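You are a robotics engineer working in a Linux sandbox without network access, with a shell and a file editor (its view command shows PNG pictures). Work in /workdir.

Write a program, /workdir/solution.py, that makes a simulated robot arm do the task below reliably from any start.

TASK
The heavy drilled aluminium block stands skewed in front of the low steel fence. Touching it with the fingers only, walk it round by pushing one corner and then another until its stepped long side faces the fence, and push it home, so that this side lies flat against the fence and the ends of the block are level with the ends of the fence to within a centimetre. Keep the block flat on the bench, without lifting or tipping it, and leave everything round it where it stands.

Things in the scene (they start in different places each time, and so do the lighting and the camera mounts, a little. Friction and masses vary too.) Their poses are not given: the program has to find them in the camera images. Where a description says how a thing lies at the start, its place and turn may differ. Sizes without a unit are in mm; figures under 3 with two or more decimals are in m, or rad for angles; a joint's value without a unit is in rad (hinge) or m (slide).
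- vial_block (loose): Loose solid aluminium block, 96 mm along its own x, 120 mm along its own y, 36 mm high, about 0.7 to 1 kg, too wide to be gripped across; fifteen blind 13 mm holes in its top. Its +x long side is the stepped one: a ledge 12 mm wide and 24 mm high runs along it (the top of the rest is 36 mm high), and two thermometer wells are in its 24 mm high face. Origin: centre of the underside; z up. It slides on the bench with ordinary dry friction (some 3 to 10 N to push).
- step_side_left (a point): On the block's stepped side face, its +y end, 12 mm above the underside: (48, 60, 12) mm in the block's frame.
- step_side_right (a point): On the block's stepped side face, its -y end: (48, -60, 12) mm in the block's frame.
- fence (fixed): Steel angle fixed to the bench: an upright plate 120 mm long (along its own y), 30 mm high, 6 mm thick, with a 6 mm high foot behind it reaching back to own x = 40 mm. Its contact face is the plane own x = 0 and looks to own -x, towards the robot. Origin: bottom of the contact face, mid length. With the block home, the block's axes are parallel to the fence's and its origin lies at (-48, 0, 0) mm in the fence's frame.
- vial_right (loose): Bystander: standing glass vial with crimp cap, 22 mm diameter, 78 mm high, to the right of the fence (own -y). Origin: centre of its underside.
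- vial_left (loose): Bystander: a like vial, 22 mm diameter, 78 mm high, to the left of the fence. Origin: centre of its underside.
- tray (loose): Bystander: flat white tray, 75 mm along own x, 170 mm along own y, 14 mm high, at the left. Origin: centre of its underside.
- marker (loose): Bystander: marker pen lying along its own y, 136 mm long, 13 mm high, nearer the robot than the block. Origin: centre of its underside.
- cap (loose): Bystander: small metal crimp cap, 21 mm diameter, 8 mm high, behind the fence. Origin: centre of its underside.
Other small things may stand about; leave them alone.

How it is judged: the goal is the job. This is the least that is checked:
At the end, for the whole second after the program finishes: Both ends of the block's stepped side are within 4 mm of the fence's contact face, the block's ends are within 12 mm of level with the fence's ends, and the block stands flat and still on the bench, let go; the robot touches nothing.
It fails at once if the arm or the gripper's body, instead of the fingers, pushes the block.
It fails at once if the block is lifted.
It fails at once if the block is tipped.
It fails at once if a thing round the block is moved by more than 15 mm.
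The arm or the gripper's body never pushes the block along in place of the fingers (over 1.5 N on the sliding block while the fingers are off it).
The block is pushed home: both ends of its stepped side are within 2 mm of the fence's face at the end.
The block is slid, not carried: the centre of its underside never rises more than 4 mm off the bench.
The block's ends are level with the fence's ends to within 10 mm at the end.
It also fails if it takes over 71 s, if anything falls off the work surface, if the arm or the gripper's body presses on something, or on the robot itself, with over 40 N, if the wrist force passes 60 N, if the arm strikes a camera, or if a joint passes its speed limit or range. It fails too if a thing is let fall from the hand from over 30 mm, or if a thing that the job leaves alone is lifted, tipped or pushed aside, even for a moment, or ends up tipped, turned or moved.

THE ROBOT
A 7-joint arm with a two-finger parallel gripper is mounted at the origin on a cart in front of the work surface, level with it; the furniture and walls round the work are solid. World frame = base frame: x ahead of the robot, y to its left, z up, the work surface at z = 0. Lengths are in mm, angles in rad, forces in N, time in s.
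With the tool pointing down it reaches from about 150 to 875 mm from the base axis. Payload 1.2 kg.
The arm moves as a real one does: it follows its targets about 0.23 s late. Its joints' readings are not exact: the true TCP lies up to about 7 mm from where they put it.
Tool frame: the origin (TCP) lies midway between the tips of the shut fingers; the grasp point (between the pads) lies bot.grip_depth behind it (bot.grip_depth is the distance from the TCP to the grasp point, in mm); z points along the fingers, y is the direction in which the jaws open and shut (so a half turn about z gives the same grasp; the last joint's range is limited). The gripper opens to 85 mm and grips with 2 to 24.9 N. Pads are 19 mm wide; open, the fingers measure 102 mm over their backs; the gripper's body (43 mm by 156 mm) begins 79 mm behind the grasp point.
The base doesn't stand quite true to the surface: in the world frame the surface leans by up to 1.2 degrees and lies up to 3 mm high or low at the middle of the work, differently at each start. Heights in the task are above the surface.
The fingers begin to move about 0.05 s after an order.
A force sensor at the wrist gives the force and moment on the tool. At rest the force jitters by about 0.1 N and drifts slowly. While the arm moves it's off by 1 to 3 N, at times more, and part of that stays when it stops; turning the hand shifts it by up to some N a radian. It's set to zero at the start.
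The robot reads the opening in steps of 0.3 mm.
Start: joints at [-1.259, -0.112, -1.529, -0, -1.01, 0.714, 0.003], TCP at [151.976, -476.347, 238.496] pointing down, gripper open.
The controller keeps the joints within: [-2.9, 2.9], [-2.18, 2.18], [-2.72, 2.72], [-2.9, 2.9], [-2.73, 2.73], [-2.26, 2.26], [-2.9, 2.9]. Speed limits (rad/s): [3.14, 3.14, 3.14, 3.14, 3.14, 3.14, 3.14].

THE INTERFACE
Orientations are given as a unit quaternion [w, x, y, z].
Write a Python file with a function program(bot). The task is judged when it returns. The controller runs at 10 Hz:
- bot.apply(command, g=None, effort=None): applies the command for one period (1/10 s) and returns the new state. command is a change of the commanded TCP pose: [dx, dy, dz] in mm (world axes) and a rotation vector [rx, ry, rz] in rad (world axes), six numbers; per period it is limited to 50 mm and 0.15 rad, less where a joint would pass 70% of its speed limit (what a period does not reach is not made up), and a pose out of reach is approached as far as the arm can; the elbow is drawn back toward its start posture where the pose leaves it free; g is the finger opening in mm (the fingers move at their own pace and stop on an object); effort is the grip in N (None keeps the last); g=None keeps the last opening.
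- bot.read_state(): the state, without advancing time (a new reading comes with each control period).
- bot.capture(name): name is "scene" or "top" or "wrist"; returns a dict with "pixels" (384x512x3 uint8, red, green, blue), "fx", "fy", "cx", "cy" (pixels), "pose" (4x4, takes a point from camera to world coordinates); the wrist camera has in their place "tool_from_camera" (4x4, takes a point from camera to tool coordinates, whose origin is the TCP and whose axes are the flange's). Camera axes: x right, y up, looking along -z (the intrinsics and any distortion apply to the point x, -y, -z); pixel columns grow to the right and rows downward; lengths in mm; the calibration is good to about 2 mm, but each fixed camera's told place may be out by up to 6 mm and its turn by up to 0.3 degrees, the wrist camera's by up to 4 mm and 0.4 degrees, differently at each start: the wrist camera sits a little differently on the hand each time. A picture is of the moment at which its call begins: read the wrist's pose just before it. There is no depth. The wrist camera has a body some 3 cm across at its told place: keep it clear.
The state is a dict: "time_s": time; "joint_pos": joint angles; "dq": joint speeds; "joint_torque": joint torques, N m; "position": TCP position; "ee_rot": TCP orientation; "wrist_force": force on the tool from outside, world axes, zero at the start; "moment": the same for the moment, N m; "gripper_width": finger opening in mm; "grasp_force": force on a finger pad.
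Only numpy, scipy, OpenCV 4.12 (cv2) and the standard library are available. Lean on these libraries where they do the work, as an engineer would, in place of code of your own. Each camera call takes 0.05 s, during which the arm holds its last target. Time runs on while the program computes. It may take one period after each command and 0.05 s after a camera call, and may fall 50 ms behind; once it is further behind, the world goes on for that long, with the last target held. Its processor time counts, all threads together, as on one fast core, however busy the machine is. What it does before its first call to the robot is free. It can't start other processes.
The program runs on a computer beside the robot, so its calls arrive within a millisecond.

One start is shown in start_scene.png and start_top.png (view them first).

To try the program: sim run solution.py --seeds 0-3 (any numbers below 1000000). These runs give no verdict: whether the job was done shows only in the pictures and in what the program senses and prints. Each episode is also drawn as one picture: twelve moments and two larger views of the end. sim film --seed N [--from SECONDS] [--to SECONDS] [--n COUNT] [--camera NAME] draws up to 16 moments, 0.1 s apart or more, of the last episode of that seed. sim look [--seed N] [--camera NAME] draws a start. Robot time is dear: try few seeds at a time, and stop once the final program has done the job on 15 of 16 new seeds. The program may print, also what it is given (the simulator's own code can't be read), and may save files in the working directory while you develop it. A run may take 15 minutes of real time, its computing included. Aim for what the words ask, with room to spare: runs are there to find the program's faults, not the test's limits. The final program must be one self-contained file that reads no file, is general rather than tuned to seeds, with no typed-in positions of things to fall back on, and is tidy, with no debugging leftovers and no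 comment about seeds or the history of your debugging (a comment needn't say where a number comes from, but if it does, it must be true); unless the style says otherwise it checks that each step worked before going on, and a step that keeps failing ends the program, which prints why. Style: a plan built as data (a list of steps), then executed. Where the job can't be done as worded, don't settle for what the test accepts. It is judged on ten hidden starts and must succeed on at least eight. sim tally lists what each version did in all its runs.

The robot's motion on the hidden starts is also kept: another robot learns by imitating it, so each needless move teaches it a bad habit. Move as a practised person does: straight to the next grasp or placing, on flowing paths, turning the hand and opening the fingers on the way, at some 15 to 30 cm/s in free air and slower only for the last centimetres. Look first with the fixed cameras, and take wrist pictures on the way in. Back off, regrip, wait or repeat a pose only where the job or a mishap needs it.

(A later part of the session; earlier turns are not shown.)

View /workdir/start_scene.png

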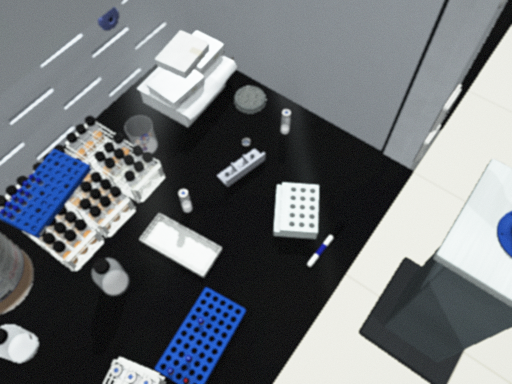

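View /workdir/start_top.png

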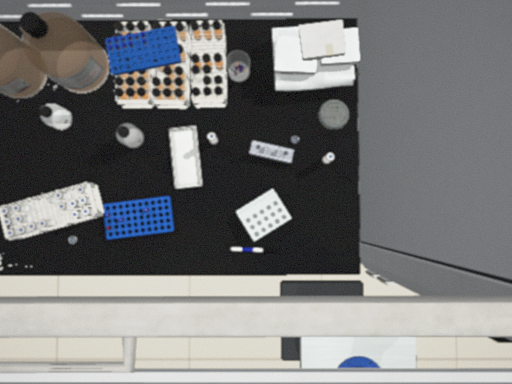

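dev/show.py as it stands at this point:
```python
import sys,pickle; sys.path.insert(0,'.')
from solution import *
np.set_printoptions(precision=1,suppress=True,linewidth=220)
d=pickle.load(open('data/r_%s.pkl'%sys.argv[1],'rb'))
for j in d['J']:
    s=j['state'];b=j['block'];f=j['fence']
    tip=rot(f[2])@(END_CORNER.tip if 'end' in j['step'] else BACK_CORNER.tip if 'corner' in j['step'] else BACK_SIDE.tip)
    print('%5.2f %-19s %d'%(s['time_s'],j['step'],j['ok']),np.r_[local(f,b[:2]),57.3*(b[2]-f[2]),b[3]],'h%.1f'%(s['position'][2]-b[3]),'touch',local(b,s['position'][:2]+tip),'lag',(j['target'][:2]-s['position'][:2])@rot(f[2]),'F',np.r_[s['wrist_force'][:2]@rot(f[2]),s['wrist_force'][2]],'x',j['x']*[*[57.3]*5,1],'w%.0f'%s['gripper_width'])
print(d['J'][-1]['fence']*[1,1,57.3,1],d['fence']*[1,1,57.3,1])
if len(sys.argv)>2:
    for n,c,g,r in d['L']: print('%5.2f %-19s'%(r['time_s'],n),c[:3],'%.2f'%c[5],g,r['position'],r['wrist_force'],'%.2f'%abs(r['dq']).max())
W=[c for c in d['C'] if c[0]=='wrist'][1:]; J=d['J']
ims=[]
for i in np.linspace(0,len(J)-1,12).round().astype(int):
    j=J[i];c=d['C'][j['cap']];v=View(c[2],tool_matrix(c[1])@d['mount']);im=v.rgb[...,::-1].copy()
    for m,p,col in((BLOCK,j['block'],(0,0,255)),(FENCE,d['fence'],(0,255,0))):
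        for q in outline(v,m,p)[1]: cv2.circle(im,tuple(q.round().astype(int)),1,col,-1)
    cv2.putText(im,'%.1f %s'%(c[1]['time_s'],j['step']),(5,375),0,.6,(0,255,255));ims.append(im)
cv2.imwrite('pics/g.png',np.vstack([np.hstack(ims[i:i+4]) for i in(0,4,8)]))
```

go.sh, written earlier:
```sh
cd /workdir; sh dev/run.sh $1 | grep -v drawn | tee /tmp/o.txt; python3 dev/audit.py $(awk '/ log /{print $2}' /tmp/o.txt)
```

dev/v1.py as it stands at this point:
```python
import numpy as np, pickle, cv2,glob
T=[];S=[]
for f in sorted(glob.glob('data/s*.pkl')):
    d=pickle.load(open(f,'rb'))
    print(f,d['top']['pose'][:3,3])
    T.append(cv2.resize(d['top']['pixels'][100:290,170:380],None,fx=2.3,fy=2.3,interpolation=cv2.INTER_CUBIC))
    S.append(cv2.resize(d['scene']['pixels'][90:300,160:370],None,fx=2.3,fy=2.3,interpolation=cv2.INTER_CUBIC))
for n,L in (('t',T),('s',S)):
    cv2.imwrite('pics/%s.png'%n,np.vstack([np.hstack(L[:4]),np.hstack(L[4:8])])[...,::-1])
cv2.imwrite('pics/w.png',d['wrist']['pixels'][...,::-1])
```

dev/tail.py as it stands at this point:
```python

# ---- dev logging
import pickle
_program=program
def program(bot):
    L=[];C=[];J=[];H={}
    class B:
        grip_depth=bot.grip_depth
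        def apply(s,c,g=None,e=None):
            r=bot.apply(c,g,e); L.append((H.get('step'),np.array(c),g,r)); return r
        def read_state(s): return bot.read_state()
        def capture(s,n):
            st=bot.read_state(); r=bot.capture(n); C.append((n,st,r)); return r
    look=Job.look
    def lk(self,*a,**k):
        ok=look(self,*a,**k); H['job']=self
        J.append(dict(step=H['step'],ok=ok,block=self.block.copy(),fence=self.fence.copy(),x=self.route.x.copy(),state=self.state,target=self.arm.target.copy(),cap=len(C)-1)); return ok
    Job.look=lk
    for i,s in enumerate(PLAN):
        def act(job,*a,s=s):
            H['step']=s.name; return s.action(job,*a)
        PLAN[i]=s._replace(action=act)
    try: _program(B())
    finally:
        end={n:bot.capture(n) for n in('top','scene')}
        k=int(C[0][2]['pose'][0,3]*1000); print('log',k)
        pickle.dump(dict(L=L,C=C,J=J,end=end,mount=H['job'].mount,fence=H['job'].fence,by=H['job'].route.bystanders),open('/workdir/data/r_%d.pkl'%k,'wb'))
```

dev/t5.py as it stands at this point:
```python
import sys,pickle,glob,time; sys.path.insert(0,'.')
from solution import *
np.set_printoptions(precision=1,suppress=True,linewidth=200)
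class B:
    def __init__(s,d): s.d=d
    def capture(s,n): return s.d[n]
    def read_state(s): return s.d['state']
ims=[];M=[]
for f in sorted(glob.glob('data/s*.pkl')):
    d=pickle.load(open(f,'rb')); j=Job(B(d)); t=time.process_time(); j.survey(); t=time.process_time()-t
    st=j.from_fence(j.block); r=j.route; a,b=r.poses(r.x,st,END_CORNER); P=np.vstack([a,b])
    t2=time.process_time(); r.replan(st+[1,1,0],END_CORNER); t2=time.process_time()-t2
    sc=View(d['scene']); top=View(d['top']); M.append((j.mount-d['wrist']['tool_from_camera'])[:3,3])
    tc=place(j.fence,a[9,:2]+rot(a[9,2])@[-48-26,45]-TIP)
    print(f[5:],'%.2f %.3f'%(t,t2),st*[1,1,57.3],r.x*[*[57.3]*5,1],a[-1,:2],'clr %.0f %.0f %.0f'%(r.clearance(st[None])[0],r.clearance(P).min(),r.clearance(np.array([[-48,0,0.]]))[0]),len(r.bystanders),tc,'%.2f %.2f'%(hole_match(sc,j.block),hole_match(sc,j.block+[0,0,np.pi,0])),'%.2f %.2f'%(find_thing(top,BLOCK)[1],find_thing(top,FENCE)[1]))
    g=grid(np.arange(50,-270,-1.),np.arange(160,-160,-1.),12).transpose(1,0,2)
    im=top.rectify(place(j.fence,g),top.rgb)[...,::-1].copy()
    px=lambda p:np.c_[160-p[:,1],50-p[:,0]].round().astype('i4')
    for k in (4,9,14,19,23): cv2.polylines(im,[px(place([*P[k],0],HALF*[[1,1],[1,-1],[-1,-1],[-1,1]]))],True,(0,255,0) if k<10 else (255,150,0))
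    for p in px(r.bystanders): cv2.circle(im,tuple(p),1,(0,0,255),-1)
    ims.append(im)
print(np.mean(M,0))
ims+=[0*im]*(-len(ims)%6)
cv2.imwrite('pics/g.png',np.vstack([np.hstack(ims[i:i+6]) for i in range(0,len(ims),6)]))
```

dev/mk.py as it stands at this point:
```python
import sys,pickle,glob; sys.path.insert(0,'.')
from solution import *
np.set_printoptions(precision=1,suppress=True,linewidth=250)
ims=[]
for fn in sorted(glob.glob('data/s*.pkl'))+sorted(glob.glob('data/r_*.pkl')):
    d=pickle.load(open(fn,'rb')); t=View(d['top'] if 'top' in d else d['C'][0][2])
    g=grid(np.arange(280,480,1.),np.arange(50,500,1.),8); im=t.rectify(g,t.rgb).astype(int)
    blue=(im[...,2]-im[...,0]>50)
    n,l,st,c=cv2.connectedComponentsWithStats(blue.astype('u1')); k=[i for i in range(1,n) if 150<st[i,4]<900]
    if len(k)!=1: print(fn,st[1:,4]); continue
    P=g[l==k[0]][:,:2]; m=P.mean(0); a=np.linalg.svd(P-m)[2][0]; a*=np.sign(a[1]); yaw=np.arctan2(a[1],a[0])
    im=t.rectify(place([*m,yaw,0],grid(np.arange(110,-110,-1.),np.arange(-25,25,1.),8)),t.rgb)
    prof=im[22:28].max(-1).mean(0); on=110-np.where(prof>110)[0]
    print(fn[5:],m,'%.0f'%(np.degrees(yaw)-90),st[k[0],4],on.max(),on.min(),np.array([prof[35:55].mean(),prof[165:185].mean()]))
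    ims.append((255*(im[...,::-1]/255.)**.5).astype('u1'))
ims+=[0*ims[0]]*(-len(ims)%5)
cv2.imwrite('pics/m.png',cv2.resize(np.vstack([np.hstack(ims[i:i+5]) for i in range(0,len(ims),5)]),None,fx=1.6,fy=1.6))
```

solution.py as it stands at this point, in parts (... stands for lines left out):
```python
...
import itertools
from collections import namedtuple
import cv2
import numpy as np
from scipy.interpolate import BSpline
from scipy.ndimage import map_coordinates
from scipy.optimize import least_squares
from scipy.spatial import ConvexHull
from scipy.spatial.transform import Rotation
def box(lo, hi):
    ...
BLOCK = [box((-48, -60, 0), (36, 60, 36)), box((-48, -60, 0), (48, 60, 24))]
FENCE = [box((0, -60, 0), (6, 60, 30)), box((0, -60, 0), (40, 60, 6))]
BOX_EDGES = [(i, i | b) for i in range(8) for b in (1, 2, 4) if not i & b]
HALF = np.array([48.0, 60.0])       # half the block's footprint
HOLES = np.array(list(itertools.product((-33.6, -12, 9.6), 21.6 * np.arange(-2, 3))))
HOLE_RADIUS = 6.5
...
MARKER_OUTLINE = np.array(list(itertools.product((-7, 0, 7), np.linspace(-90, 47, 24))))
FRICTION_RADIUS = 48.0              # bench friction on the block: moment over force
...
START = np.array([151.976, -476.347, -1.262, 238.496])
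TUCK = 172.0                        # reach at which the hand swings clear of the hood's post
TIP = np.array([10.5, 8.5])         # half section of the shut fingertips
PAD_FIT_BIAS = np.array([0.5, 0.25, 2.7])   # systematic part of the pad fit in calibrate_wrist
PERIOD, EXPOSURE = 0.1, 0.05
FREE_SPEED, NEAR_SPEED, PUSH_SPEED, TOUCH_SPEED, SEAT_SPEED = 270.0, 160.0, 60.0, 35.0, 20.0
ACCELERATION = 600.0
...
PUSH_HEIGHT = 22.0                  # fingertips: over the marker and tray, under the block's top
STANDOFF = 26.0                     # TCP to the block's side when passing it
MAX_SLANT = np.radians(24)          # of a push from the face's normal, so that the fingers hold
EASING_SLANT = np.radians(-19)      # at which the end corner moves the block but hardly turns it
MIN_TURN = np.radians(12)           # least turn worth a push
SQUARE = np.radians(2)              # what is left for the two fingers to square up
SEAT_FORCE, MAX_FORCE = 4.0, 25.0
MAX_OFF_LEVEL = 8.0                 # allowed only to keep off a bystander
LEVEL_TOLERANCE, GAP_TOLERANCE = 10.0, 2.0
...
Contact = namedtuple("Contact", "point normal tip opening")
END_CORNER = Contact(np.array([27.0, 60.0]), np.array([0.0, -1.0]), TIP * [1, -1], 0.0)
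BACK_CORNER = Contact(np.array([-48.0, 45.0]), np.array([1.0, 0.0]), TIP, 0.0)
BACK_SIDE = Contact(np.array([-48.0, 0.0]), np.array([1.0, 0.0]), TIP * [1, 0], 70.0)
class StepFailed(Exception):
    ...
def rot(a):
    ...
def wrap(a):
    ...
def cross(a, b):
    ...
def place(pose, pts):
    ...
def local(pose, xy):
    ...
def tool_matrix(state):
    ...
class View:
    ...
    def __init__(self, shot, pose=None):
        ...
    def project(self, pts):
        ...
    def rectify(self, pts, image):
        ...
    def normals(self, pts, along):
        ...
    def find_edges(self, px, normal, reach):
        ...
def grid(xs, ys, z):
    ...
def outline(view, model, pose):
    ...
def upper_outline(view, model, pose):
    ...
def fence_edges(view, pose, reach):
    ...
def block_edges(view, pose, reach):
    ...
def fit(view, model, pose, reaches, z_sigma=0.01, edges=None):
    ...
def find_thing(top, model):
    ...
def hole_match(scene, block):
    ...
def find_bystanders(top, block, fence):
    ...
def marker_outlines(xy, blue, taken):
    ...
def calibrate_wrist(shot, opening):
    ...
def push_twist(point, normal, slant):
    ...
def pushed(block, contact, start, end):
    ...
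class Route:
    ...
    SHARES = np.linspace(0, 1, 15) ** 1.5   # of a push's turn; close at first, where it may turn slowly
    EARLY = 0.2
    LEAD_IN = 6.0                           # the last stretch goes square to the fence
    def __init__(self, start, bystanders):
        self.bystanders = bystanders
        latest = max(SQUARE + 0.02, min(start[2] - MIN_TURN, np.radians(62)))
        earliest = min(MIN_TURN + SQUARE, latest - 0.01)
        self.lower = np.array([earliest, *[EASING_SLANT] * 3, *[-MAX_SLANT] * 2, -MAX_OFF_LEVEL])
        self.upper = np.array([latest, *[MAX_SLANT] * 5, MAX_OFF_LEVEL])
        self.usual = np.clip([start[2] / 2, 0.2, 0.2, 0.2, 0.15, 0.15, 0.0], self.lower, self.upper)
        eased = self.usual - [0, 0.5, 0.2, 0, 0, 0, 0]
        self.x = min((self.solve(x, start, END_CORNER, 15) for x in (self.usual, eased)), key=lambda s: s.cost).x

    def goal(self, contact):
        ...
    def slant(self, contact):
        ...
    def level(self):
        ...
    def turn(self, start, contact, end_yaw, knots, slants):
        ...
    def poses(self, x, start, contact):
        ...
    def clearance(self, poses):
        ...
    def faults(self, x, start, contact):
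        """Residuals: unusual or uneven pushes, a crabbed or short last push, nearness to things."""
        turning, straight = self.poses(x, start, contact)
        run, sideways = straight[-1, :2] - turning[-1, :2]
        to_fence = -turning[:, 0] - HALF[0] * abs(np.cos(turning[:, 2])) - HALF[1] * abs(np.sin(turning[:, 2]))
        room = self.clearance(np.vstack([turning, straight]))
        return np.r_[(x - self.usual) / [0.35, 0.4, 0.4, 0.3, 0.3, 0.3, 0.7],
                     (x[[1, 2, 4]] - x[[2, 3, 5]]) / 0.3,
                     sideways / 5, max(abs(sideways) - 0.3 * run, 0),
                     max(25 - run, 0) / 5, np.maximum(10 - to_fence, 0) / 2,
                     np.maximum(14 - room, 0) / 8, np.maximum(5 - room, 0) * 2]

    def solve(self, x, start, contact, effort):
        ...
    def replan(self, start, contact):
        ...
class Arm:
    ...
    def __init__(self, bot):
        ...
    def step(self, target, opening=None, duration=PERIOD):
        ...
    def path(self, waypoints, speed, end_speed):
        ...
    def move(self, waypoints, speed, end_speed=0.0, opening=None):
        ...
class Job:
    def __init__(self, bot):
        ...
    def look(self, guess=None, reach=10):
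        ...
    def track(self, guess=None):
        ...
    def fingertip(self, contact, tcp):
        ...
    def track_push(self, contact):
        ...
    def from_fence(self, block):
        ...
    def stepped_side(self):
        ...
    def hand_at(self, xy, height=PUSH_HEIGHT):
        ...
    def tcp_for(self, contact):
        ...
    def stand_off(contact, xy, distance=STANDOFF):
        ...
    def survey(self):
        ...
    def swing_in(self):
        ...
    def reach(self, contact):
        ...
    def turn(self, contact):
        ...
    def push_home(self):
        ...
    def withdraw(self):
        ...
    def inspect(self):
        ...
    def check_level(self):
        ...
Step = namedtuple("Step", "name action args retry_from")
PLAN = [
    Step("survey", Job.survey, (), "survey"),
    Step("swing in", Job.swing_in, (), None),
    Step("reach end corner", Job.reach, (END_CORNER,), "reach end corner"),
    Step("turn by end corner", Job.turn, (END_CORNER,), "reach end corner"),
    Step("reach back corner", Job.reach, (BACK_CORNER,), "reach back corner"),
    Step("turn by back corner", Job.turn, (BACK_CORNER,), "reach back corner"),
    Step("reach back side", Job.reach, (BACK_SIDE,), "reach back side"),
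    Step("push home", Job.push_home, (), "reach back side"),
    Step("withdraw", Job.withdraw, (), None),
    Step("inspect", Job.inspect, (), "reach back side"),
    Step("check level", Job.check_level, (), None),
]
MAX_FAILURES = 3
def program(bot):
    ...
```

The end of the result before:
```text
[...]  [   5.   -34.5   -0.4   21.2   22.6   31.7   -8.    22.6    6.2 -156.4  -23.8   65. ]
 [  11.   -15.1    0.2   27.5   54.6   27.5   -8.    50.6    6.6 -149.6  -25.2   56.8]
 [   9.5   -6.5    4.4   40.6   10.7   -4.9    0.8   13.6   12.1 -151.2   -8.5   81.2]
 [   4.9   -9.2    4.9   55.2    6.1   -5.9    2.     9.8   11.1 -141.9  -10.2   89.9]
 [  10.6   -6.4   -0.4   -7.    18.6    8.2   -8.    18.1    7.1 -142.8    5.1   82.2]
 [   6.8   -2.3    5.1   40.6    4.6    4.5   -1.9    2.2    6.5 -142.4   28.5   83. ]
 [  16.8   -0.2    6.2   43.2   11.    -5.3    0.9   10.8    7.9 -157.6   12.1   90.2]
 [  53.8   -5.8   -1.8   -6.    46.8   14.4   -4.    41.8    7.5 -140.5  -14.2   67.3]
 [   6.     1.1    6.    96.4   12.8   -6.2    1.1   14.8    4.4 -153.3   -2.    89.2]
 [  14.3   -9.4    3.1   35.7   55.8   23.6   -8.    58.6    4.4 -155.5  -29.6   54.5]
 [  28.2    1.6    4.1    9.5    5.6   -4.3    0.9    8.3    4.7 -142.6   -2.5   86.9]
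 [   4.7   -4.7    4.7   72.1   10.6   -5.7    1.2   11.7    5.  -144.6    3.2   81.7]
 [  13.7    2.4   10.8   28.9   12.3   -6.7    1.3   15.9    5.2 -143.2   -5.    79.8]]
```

```bash
cd /workdir; cat > dev/t6.py <<'E'
import sys,pickle,glob,time; sys.path.insert(0,'.')
from solution import *
np.set_printoptions(precision=0,suppress=True,linewidth=200)
class B:
    def __init__(s,d): s.d=d
    def capture(s,n): return s.d[n]
    def read_state(s): return s.d['state']
D=[pickle.load(open(f,'rb')) for f in sorted(glob.glob('data/s*.pkl'))]
for k in (438910,490287,472877,468686):
    r=pickle.load(open('data/r_%d.pkl'%k,'rb')); D.append({**{n:c for n,s,c in r['C'][:3]},'state':r['C'][2][1]})
ims=[]
for d in D:
    j=Job(B(d)); t=time.process_time(); j.survey(); t=time.process_time()-t
    st=j.from_fence(j.block); r=j.route; P=np.vstack(r.poses(r.x,st,END_CORNER)); top=View(d['top'])
    t2=time.process_time(); r.replan(st+[1,1,0],END_CORNER); t2=time.process_time()-t2
    print('%.2f %.3f'%(t,t2),st*[1,1,57.3],r.x*[*[57.3]*6,1],P[27,:2],'clr %.0f %.0f'%(r.clearance(st[None])[0],r.clearance(P).min()),len(r.bystanders))
    g=grid(np.arange(50,-310,-1.3),np.arange(250,-150,-1.3),12).transpose(1,0,2)
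    im=top.rectify(place(j.fence,g),top.rgb)[...,::-1].copy()
    px=lambda p:(np.c_[250-p[:,1],50-p[:,0]]/1.3).round().astype('i4')
    for k in (7,13,20,27,33): cv2.polylines(im,[px(place([*P[k],0],HALF*[[1,1],[1,-1],[-1,-1],[-1,1]]))],True,(0,255,0) if k<14 else (255,150,0))
    for p in px(r.bystanders): cv2.circle(im,tuple(p),1,(0,0,255),-1)
    ims.append(im)
cv2.imwrite('pics/m.png',np.vstack([np.hstack(ims[i:i+6]) for i in range(0,len(ims),6)]))
E
OMP_NUM_THREADS=1 python3 dev/t6.py; sh dev/go.sh 101,16,11; python3 dev/show.py 438910 | cut -c1-200
```

View /workdir/pics/m.png

View /workdir/pics/a.png

```text
0.26 0.013 [-165.   -5.   51.] [36. 13. 13. 13.  9.  9. -0.] [-130.   -1.] clr 68 68 226
0.23 0.015 [-146.   27.   79.] [22. 10.  8.  7.  9.  9.  0.] [-78.   1.] clr 84 76 193
0.26 0.017 [-157.   -6.   63.] [40. 13. 13. 13.  9.  9. -0.] [-112.   -1.] clr 37 37 380
0.23 0.016 [-152.   15.   46.] [20. 11. 11. 11.  8.  8.  0.] [-120.    0.] clr 14 15 255
0.29 0.018 [-163.   -9.   46.] [25. 22. 24. 24. 17. 17. -0.] [-136.  -18.] clr 2 2 466
0.18 0.011 [-142.    9.   59.] [29. 11. 11. 11.  9.  9.  0.] [-97.   0.] clr 24 25 194
0.20 0.012 [-151.  -10.   51.] [39. 13. 13. 13. 10. 10. -0.] [-117.   -1.] clr 171 96 155
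0.20 0.008 [-160.   25.   83.] [28.  6.  4.  5.  8.  8.  0.] [-83.   1.] clr 15 16 181
0.19 0.013 [-157.   10.   76.] [32.  9.  9. 10.  8.  8.  0.] [-94.   0.] clr 10 11 340
0.18 0.014 [-147.   26.   48.] [14.  9.  8.  8.  8.  8.  0.] [-113.    0.] clr 56 56 168
0.18 0.012 [-142.    4.   71.] [35. 11. 11. 11.  9.  9.  0.] [-86.   0.] clr 102 96 188
0.22 0.018 [-166.  -12.   89.] [47. -2.  6. 10. 11. 13. -0.] [-86.  -5.] clr 4 5 327
0.25 0.016 [-158.  -18.   49.] [37. 20. 22. 20. 16. 17. -0.] [-130.   -8.] clr 33 28 345
0.24 0.011 [-143.  -10.   51.] [39. 13. 14. 14. 10. 10. -0.] [-110.   -2.] clr 77 77 185
0.22 0.010 [-158.   14.   69.] [29.  9.  9.  9.  8.  8.  0.] [-101.    0.] clr 11 12 318
0.21 0.014 [-162.   29.   49.] [14. -3.  6. 10.  9.  9. -0.] [-127.   -1.] clr 2 3 379
0.19 0.010 [-144.   18.   53.] [21. 10. 10. 10.  8.  8.  0.] [-105.    0.] clr 73 74 119
0.20 0.012 [-151.   23.   54.] [18.  9.  8.  9.  8.  8.  0.] [-111.    0.] clr 130 84 131
0.21 0.010 [-152.  -25.   60.] [48. 19. 21. 19. 15. 17. -0.] [-118.   -7.] clr 113 72 93
Warning: something stands at the edge of the block's place; the block may brush it.
0.23 0.017 [-151.  -33.   84.] [39. 24. 21. 13. 24. 24. -8.] [-96. -23.] clr 24 -0 365
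0.21 0.012 [-152.    4.   47.] [28. 12. 12. 12.  9.  9. -0.] [-119.   -0.] clr 32 32 257
0.19 0.012 [-149.   25.   52.] [17.  9.  8.  9.  8.  8.  0.] [-111.    0.] clr 60 61 166
0.25 0.013 [-144.   -9.   61.] [42. 13. 13. 13.  9.  9. -0.] [-101.   -1.] clr 62 63 287
0.24 0.012 [-156.  -30.   91.] [60. 14. 15. 14.  9. 10. -0.] [-94.  -1.] clr 78 75 290
0.22 0.015 [-149.   10.   57.] [27. 11. 11. 11.  9.  9.  0.] [-106.    0.] clr 16 16 326
0.22 0.010 [-161.  -32.   90.] [62. 14. 15. 14.  9. 10. -0.] [-102.   -2.] clr 67 63 277
0.24 0.019 [-162.  -33.   61.] [ 43. -18.  24.  24.  24.  24.  -0.] [-126.  -23.] clr 1 2 462
0.20 0.008 [-165.  -22.   81.] [54. 14. 14. 14.  9. 10. -0.] [-109.   -1.] clr 36 36 185
0.20 0.008 [-153.  -27.   84.] [58. 14. 15. 14. 10. 10. -0.] [-96.  -1.] clr 121 75 176
0.23 0.016 [-154.   34.   84.] [21.  8.  6.  5.  9.  9.  0.] [-78.   1.] clr 53 54 207
0.21 0.011 [-164.   31.   43.] [14.  4.  2.  4.  8.  8.  0.] [-135.    1.] clr 27 27 218
0.21 0.007 [-151.   33.   49.] [14.  5.  4.  5.  8.  8.  0.] [-117.    1.] clr 90 90 82
0.25 0.021 [-157.   -2.   87.] [ 46. -19.  -3.  22.  24.  24.  -0.] [-76.  -4.] clr 3 4 202
0.26 0.019 [-148.   -5.   71.] [41.  7. 11. 13. 10. 10. -0.] [-95.  -1.] clr 5 6 416
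0.24 0.015 [-156.   18.   63.] [25. 10.  9.  9.  8.  8.  0.] [-106.    0.] clr 37 27 312
0.27 0.020 [-142.    6.   87.] [26. 20. 21. 16. 14. 14.  0.] [-76.   1.] clr 76 76 292
seed 101: ran (13.92 s, 0.07 s of it while the program computed)
  peaks (forces smoothed over 0.04 s; joint_speed as a share of its limit): {'wrist_N': 10.34, 'joint_speed': 0.47}
  printed:
    Block home: gap 0.6 mm, ends +0.2 mm from level.
    log 438910
seed 16: ran (14.48 s, 0.08 s of it while the program computed)
  peaks (forces smoothed over 0.04 s; joint_speed as a share of its limit): {'wrist_N': 11.24, 'joint_speed': 0.47}
  printed:
    Warning: something stands at the edge of the block's place; the block may brush it.
    Block home: gap -0.2 mm, ends -8.9 mm from level.
    log 463067
seed 11: ran (13.89 s, 0.09 s of it while the program computed)
  peaks (forces smoothed over 0.04 s; joint_speed as a share of its limit): {'wrist_N': 11.1, 'joint_speed': 0.48}
  printed:
    Block home: gap 0.4 mm, ends +1.9 mm from level.
    log 451821
3 run
438910 T12.5 start [-157.5   -1.9   86.8] miss 0 |  [25.6 25.5] | [-103.   -20.2   48.1] [48.6 48.6] | [-80.5  -2.2   2.9] [1.3 1.2] hmin 20.7 Ffree 2.5 dF [-1.  -0.3  0.3  3.5]
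463067 T13.0 start [-151.3  -33.4   84.3] miss 0 |  [26.2 29.2] | [-117.6  -41.4   41.1] [48.1 48.6] | [-101.9  -25.1    2.5] [0.4 0.3] hmin 20.7 Ffree 1.9 dF [-1.8 -0.7 -0.2  0.6]
451821 T12.4 start [-162.    29.3   49. ] miss 0 |  [28.4 28.6] | [-139.7    2.4   14.4] [46.5 46.5] | [-134.1    5.2    4.4] [1.1 1. ] hmin 20.6 Ffree 1.9 dF [-0.3 -2.1  0.   2.8]
Traceback (most recent call last):
  File "/workdir/dev/show.py", line 8, in <module>
    print('%5.2f %-19s %d'%(s['time_s'],j['step'],j['ok']),np.r_[local(f,b[:2]),57.3*(b[2]-f[2]),b[3]],'h%.1f'%(s['position'][2]-b[3]),'touch',local(b,s['position'][:2]+tip),'lag',(j['target'][:2]-s['position'][:2])@rot(f[2]),'F',np.r_[s['wrist_force'][:2]@rot(f[2]),s['wrist_force'][2]],'x',j['x']*[*[57.3]*5,1],'w%.0f'%s['gripper_width'])
                                                                                                                                                                                                                                                                                                    ~~~~~~^~~~~~~~~~~~~~
ValueError: operands could not be broadcast together with shapes (7,) (6,)
```

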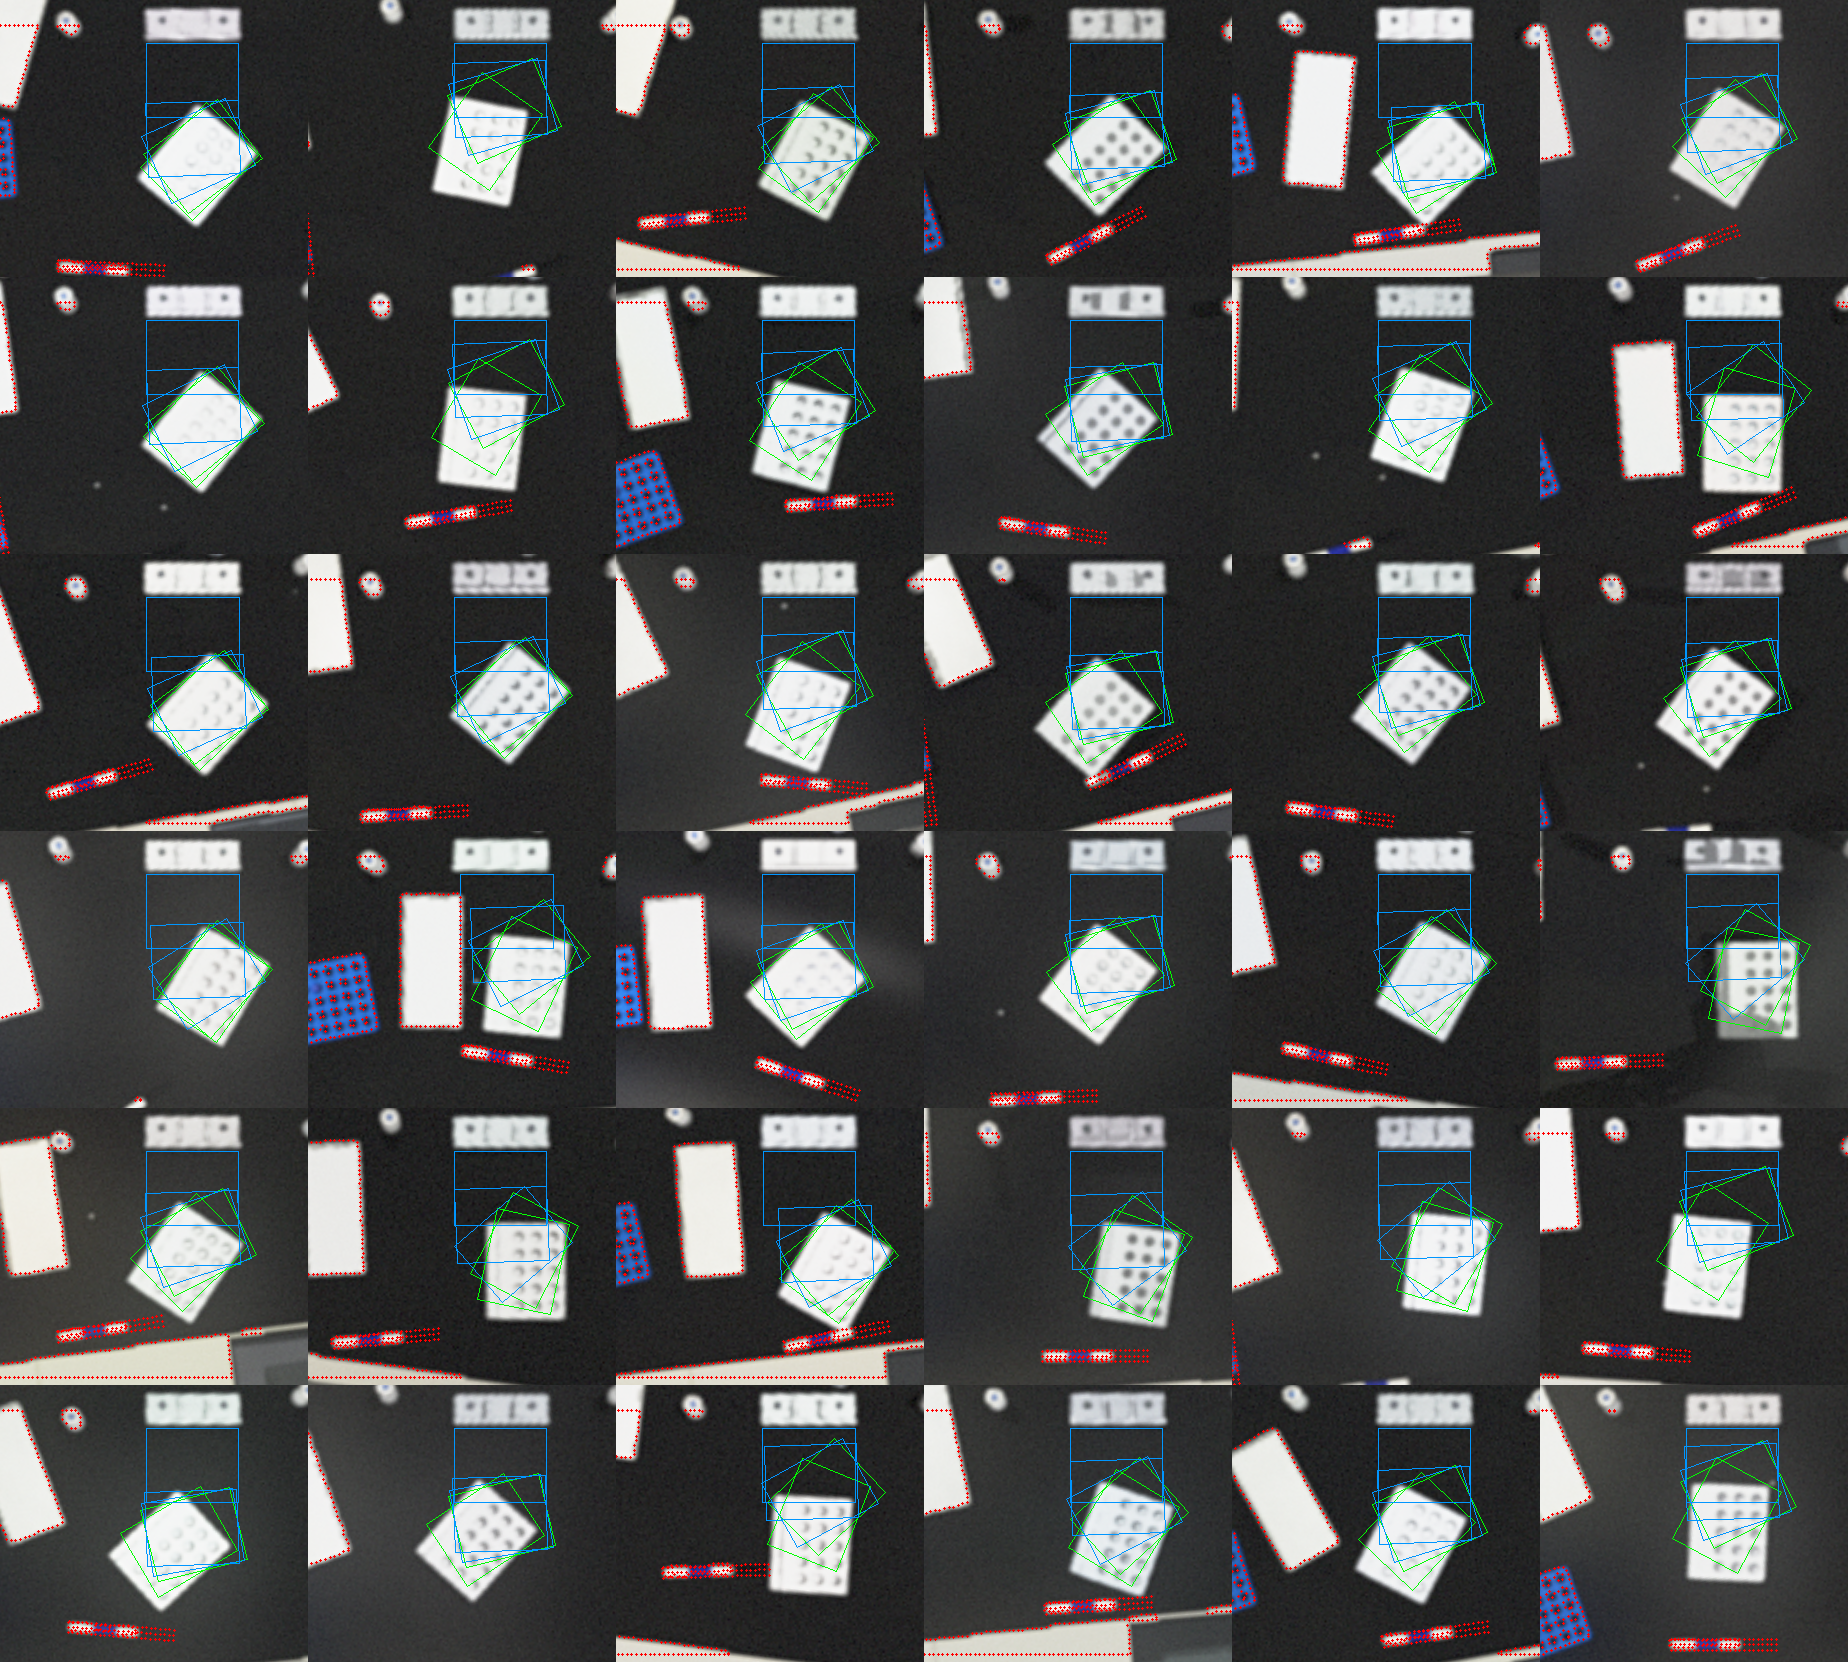

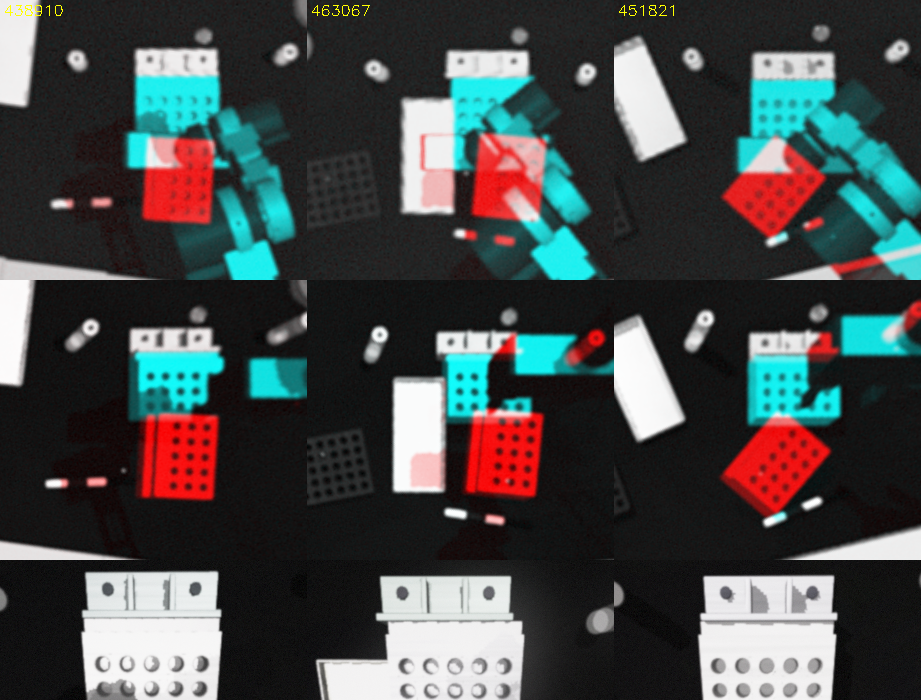

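```bash
cd /workdir; python3 - <<'E'
s=open('solution.py').read()
def rep(a,b):
    global s
    assert s.count(a)==1,a
    s=s.replace(a,b)
rep('''        self.bystanders = bystanders
''','''        self.bystanders, self.origin = bystanders, start
        self.room_at_origin = self.clearance(start[None])[0]
''')
rep('''        room = self.clearance(np.vstack([turning, straight]))
''','''        poses = np.vstack([turning, straight])
        room = self.clearance(poses)
        travel = np.linalg.norm((poses - self.origin) * [1, 1, HALF[1]], axis=1)
        least_room = np.minimum(5, self.room_at_origin + 0.2 * travel)
''')
rep("np.maximum(5 - room, 0) * 2","np.maximum(least_room - room, 0) * 2")
rep('''        self.x = min((self.solve(x, start, END_CORNER, 15) for x in (self.usual, eased)), key=lambda s: s.cost).x
''','''        solutions = [self.solve(x, start, END_CORNER, 15) for x in (self.usual, eased)]
        self.x = min(solutions, key=lambda solution: solution.cost).x
''')
open('solution.py','w').write(s)
E
sed -i 's/\[57.3\]\*5,1/[57.3]*6,1/' dev/show.py
OMP_NUM_THREADS=1 python3 dev/mc.py | head -1; OMP_NUM_THREADS=1 python3 dev/t6.py | sed -n '5p;12p;16p;21p;28p;34p'; awk 'length>115' solution.py; sh dev/go.sh 200-207
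```

View /workdir/pics/a.png

```text
valid 4810 tight 150 hits 3 hits<-3 0 crab bad 15 tmax 14.996519100000016
0.21 0.014 [-163.   -9.   46.] [30. 17. 20. 19. 14. 14. -0.] [-135.   -6.] clr 2 2 466
0.21 0.018 [-166.  -12.   89.] [46.  2.  7. 10. 12. 14. -0.] [-92.  -5.] clr 4 4 327
0.22 0.012 [-162.   29.   49.] [14.  5.  6.  8.  8.  8.  0.] [-128.    0.] clr 2 3 379
0.21 0.012 [-151.  -33.   84.] [39. 24. 21. 13. 24. 24. -8.] [-96. -23.] clr 24 -0 365
0.25 0.021 [-162.  -33.   61.] [48. 17. 22. 23. 20. 23. -0.] [-130.  -14.] clr 1 1 462
0.28 0.021 [-157.   -2.   87.] [ 49. -19.  -5.  17.  24.  24.  -0.] [-75.  -2.] clr 3 4 202
seed 200: ran (13.8 s)
  peaks (forces smoothed over 0.04 s; joint_speed as a share of its limit): {'wrist_N': 11.4, 'joint_speed': 0.47}
  printed:
    Block home: gap 0.9 mm, ends +0.6 mm from level.
    log 456261
seed 201: ran (14.05 s)
  peaks (forces smoothed over 0.04 s; joint_speed as a share of its limit): {'wrist_N': 10.6, 'joint_speed': 0.47}
  printed:
    Block home: gap 0.3 mm, ends +0.9 mm from level.
    log 441038
seed 202: ran (9.17 s, 0.07 s of it while the program computed)
  peaks (forces smoothed over 0.04 s; joint_speed as a share of its limit): {'wrist_N': 32.19, 'joint_speed': 0.47}
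  printed:
    Step 'turn by end corner' failed: the block is caught on something
    Step 'turn by end corner' failed: the wrist camera lost the block
    Step 'turn by end corner' failed: the block is caught on something
    Giving up.
    log 492466
seed 203: ran (13.91 s, 0.06 s of it while the program computed)
  peaks (forces smoothed over 0.04 s; joint_speed as a share of its limit): {'wrist_N': 9.85, 'joint_speed': 0.48}
  printed:
    Block home: gap 0.6 mm, ends +1.8 mm from level.
    log 447524
seed 204: ran (14.06 s, 0.06 s of it while the program computed)
  peaks (forces smoothed over 0.04 s; joint_speed as a share of its limit): {'wrist_N': 11.91, 'joint_speed': 0.47}
  printed:
    Block home: gap 0.3 mm, ends +0.8 mm from level.
    log 455336
seed 205: ran (13.6 s, 0.05 s of it while the program computed)
  peaks (forces smoothed over 0.04 s; joint_speed as a share of its limit): {'wrist_N': 8.99, 'joint_speed': 0.47}
  printed:
    Block home: gap 0.6 mm, ends +0.1 mm from level.
    log 453230
seed 206: ran (14.01 s, 0.16 s of it while the program computed)
  peaks (forces smoothed over 0.04 s; joint_speed as a share of its limit): {'wrist_N': 9.87, 'joint_speed': 0.47}
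  printed:
    Block home: gap 0.7 mm, ends -1.0 mm from level.
    log 453399
seed 207: ran (13.71 s, 0.06 s of it while the program computed)
  peaks (forces smoothed over 0.04 s; joint_speed as a share of its limit): {'wrist_N': 13.11, 'joint_speed': 0.47}
  printed:
    Block home: gap -0.4 mm, ends +2.9 mm from level.
    log 473073
8 run
456261 T12.3 start [-153.5    3.4   61. ] miss 0 |  [29.8 30.4] | [-132.6  -11.4   33.5] [47.2 47.4] | [-114.7   -1.7    2.8] [0.1 0.1] hmin 20.0 Ffree 1.9 dF [-2.3 -0.1  0.1  5.3]
441038 T12.6 start [-149.6    0.6   68.5] miss 0 |  [26.9 27.2] | [-122.3  -12.7   35.9] [48.2 48.3] | [-103.    -1.2    2.4] [-2.  -2.1] hmin 21.2 Ffree 2.0 dF [-0.8 -2.7 -0.8  2.9]
492466 T6.4 start [-159.1   -6.    83.9] miss 2 |  [28.9 28.9] hmin 33.5 Ffree 32.1 dF [0. 0. 0. 0.]
447524 T12.5 start [-158.3   24.7   63.8] miss 0 |  [28.7 28.9] | [-124.3   -2.7   17.8] [46.8 46.8] | [-113.7    0.4    2.9] [0.1 0.1] hmin 20.4 Ffree 1.6 dF [-0.3 -1.9 -0.2  3.2]
455336 T12.6 start [-165.9  -22.3   56.8] miss 0 |  [27. 27.] | [-157.9  -25.6   46.3] [48.3 48.7] | [-138.    -7.7    2.2] [-2.5 -2.5] hmin 20.3 Ffree 2.3 dF [-1.3 -0.3  0.3  2.1]
453230 T12.2 start [-155.1  -26.    47.2] miss 0 |  [26.9 26.9] | [-147.4  -31.    37.5] [48.9 49. ] | [-132.   -17.     2.7] [-0.6 -0.5] hmin 20.4 Ffree 2.0 dF [ 0.  -1.2 -0.3  2.8]
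453399 T12.6 start [-143.7  -26.7   84.8] miss 0 |  [28.3 28.8] | [-123.2  -30.3   60.4] [48.4 48.6] | [-97.3  -4.8   2.2] [1.1 1. ] hmin 20.5 Ffree 1.5 dF [-0.7  0.4  0.1  2.9]
473073 T12.3 start [-146.2   -3.9   56.8] miss 0 |  [27.1 27.4] | [-130.4  -13.7   37.2] [48.2 48.5] | [-110.    -2.3    2.7] [-1.9 -2. ] hmin 20.4 Ffree 2.0 dF [-0.9 -3.1 -0.3  0.1]
```

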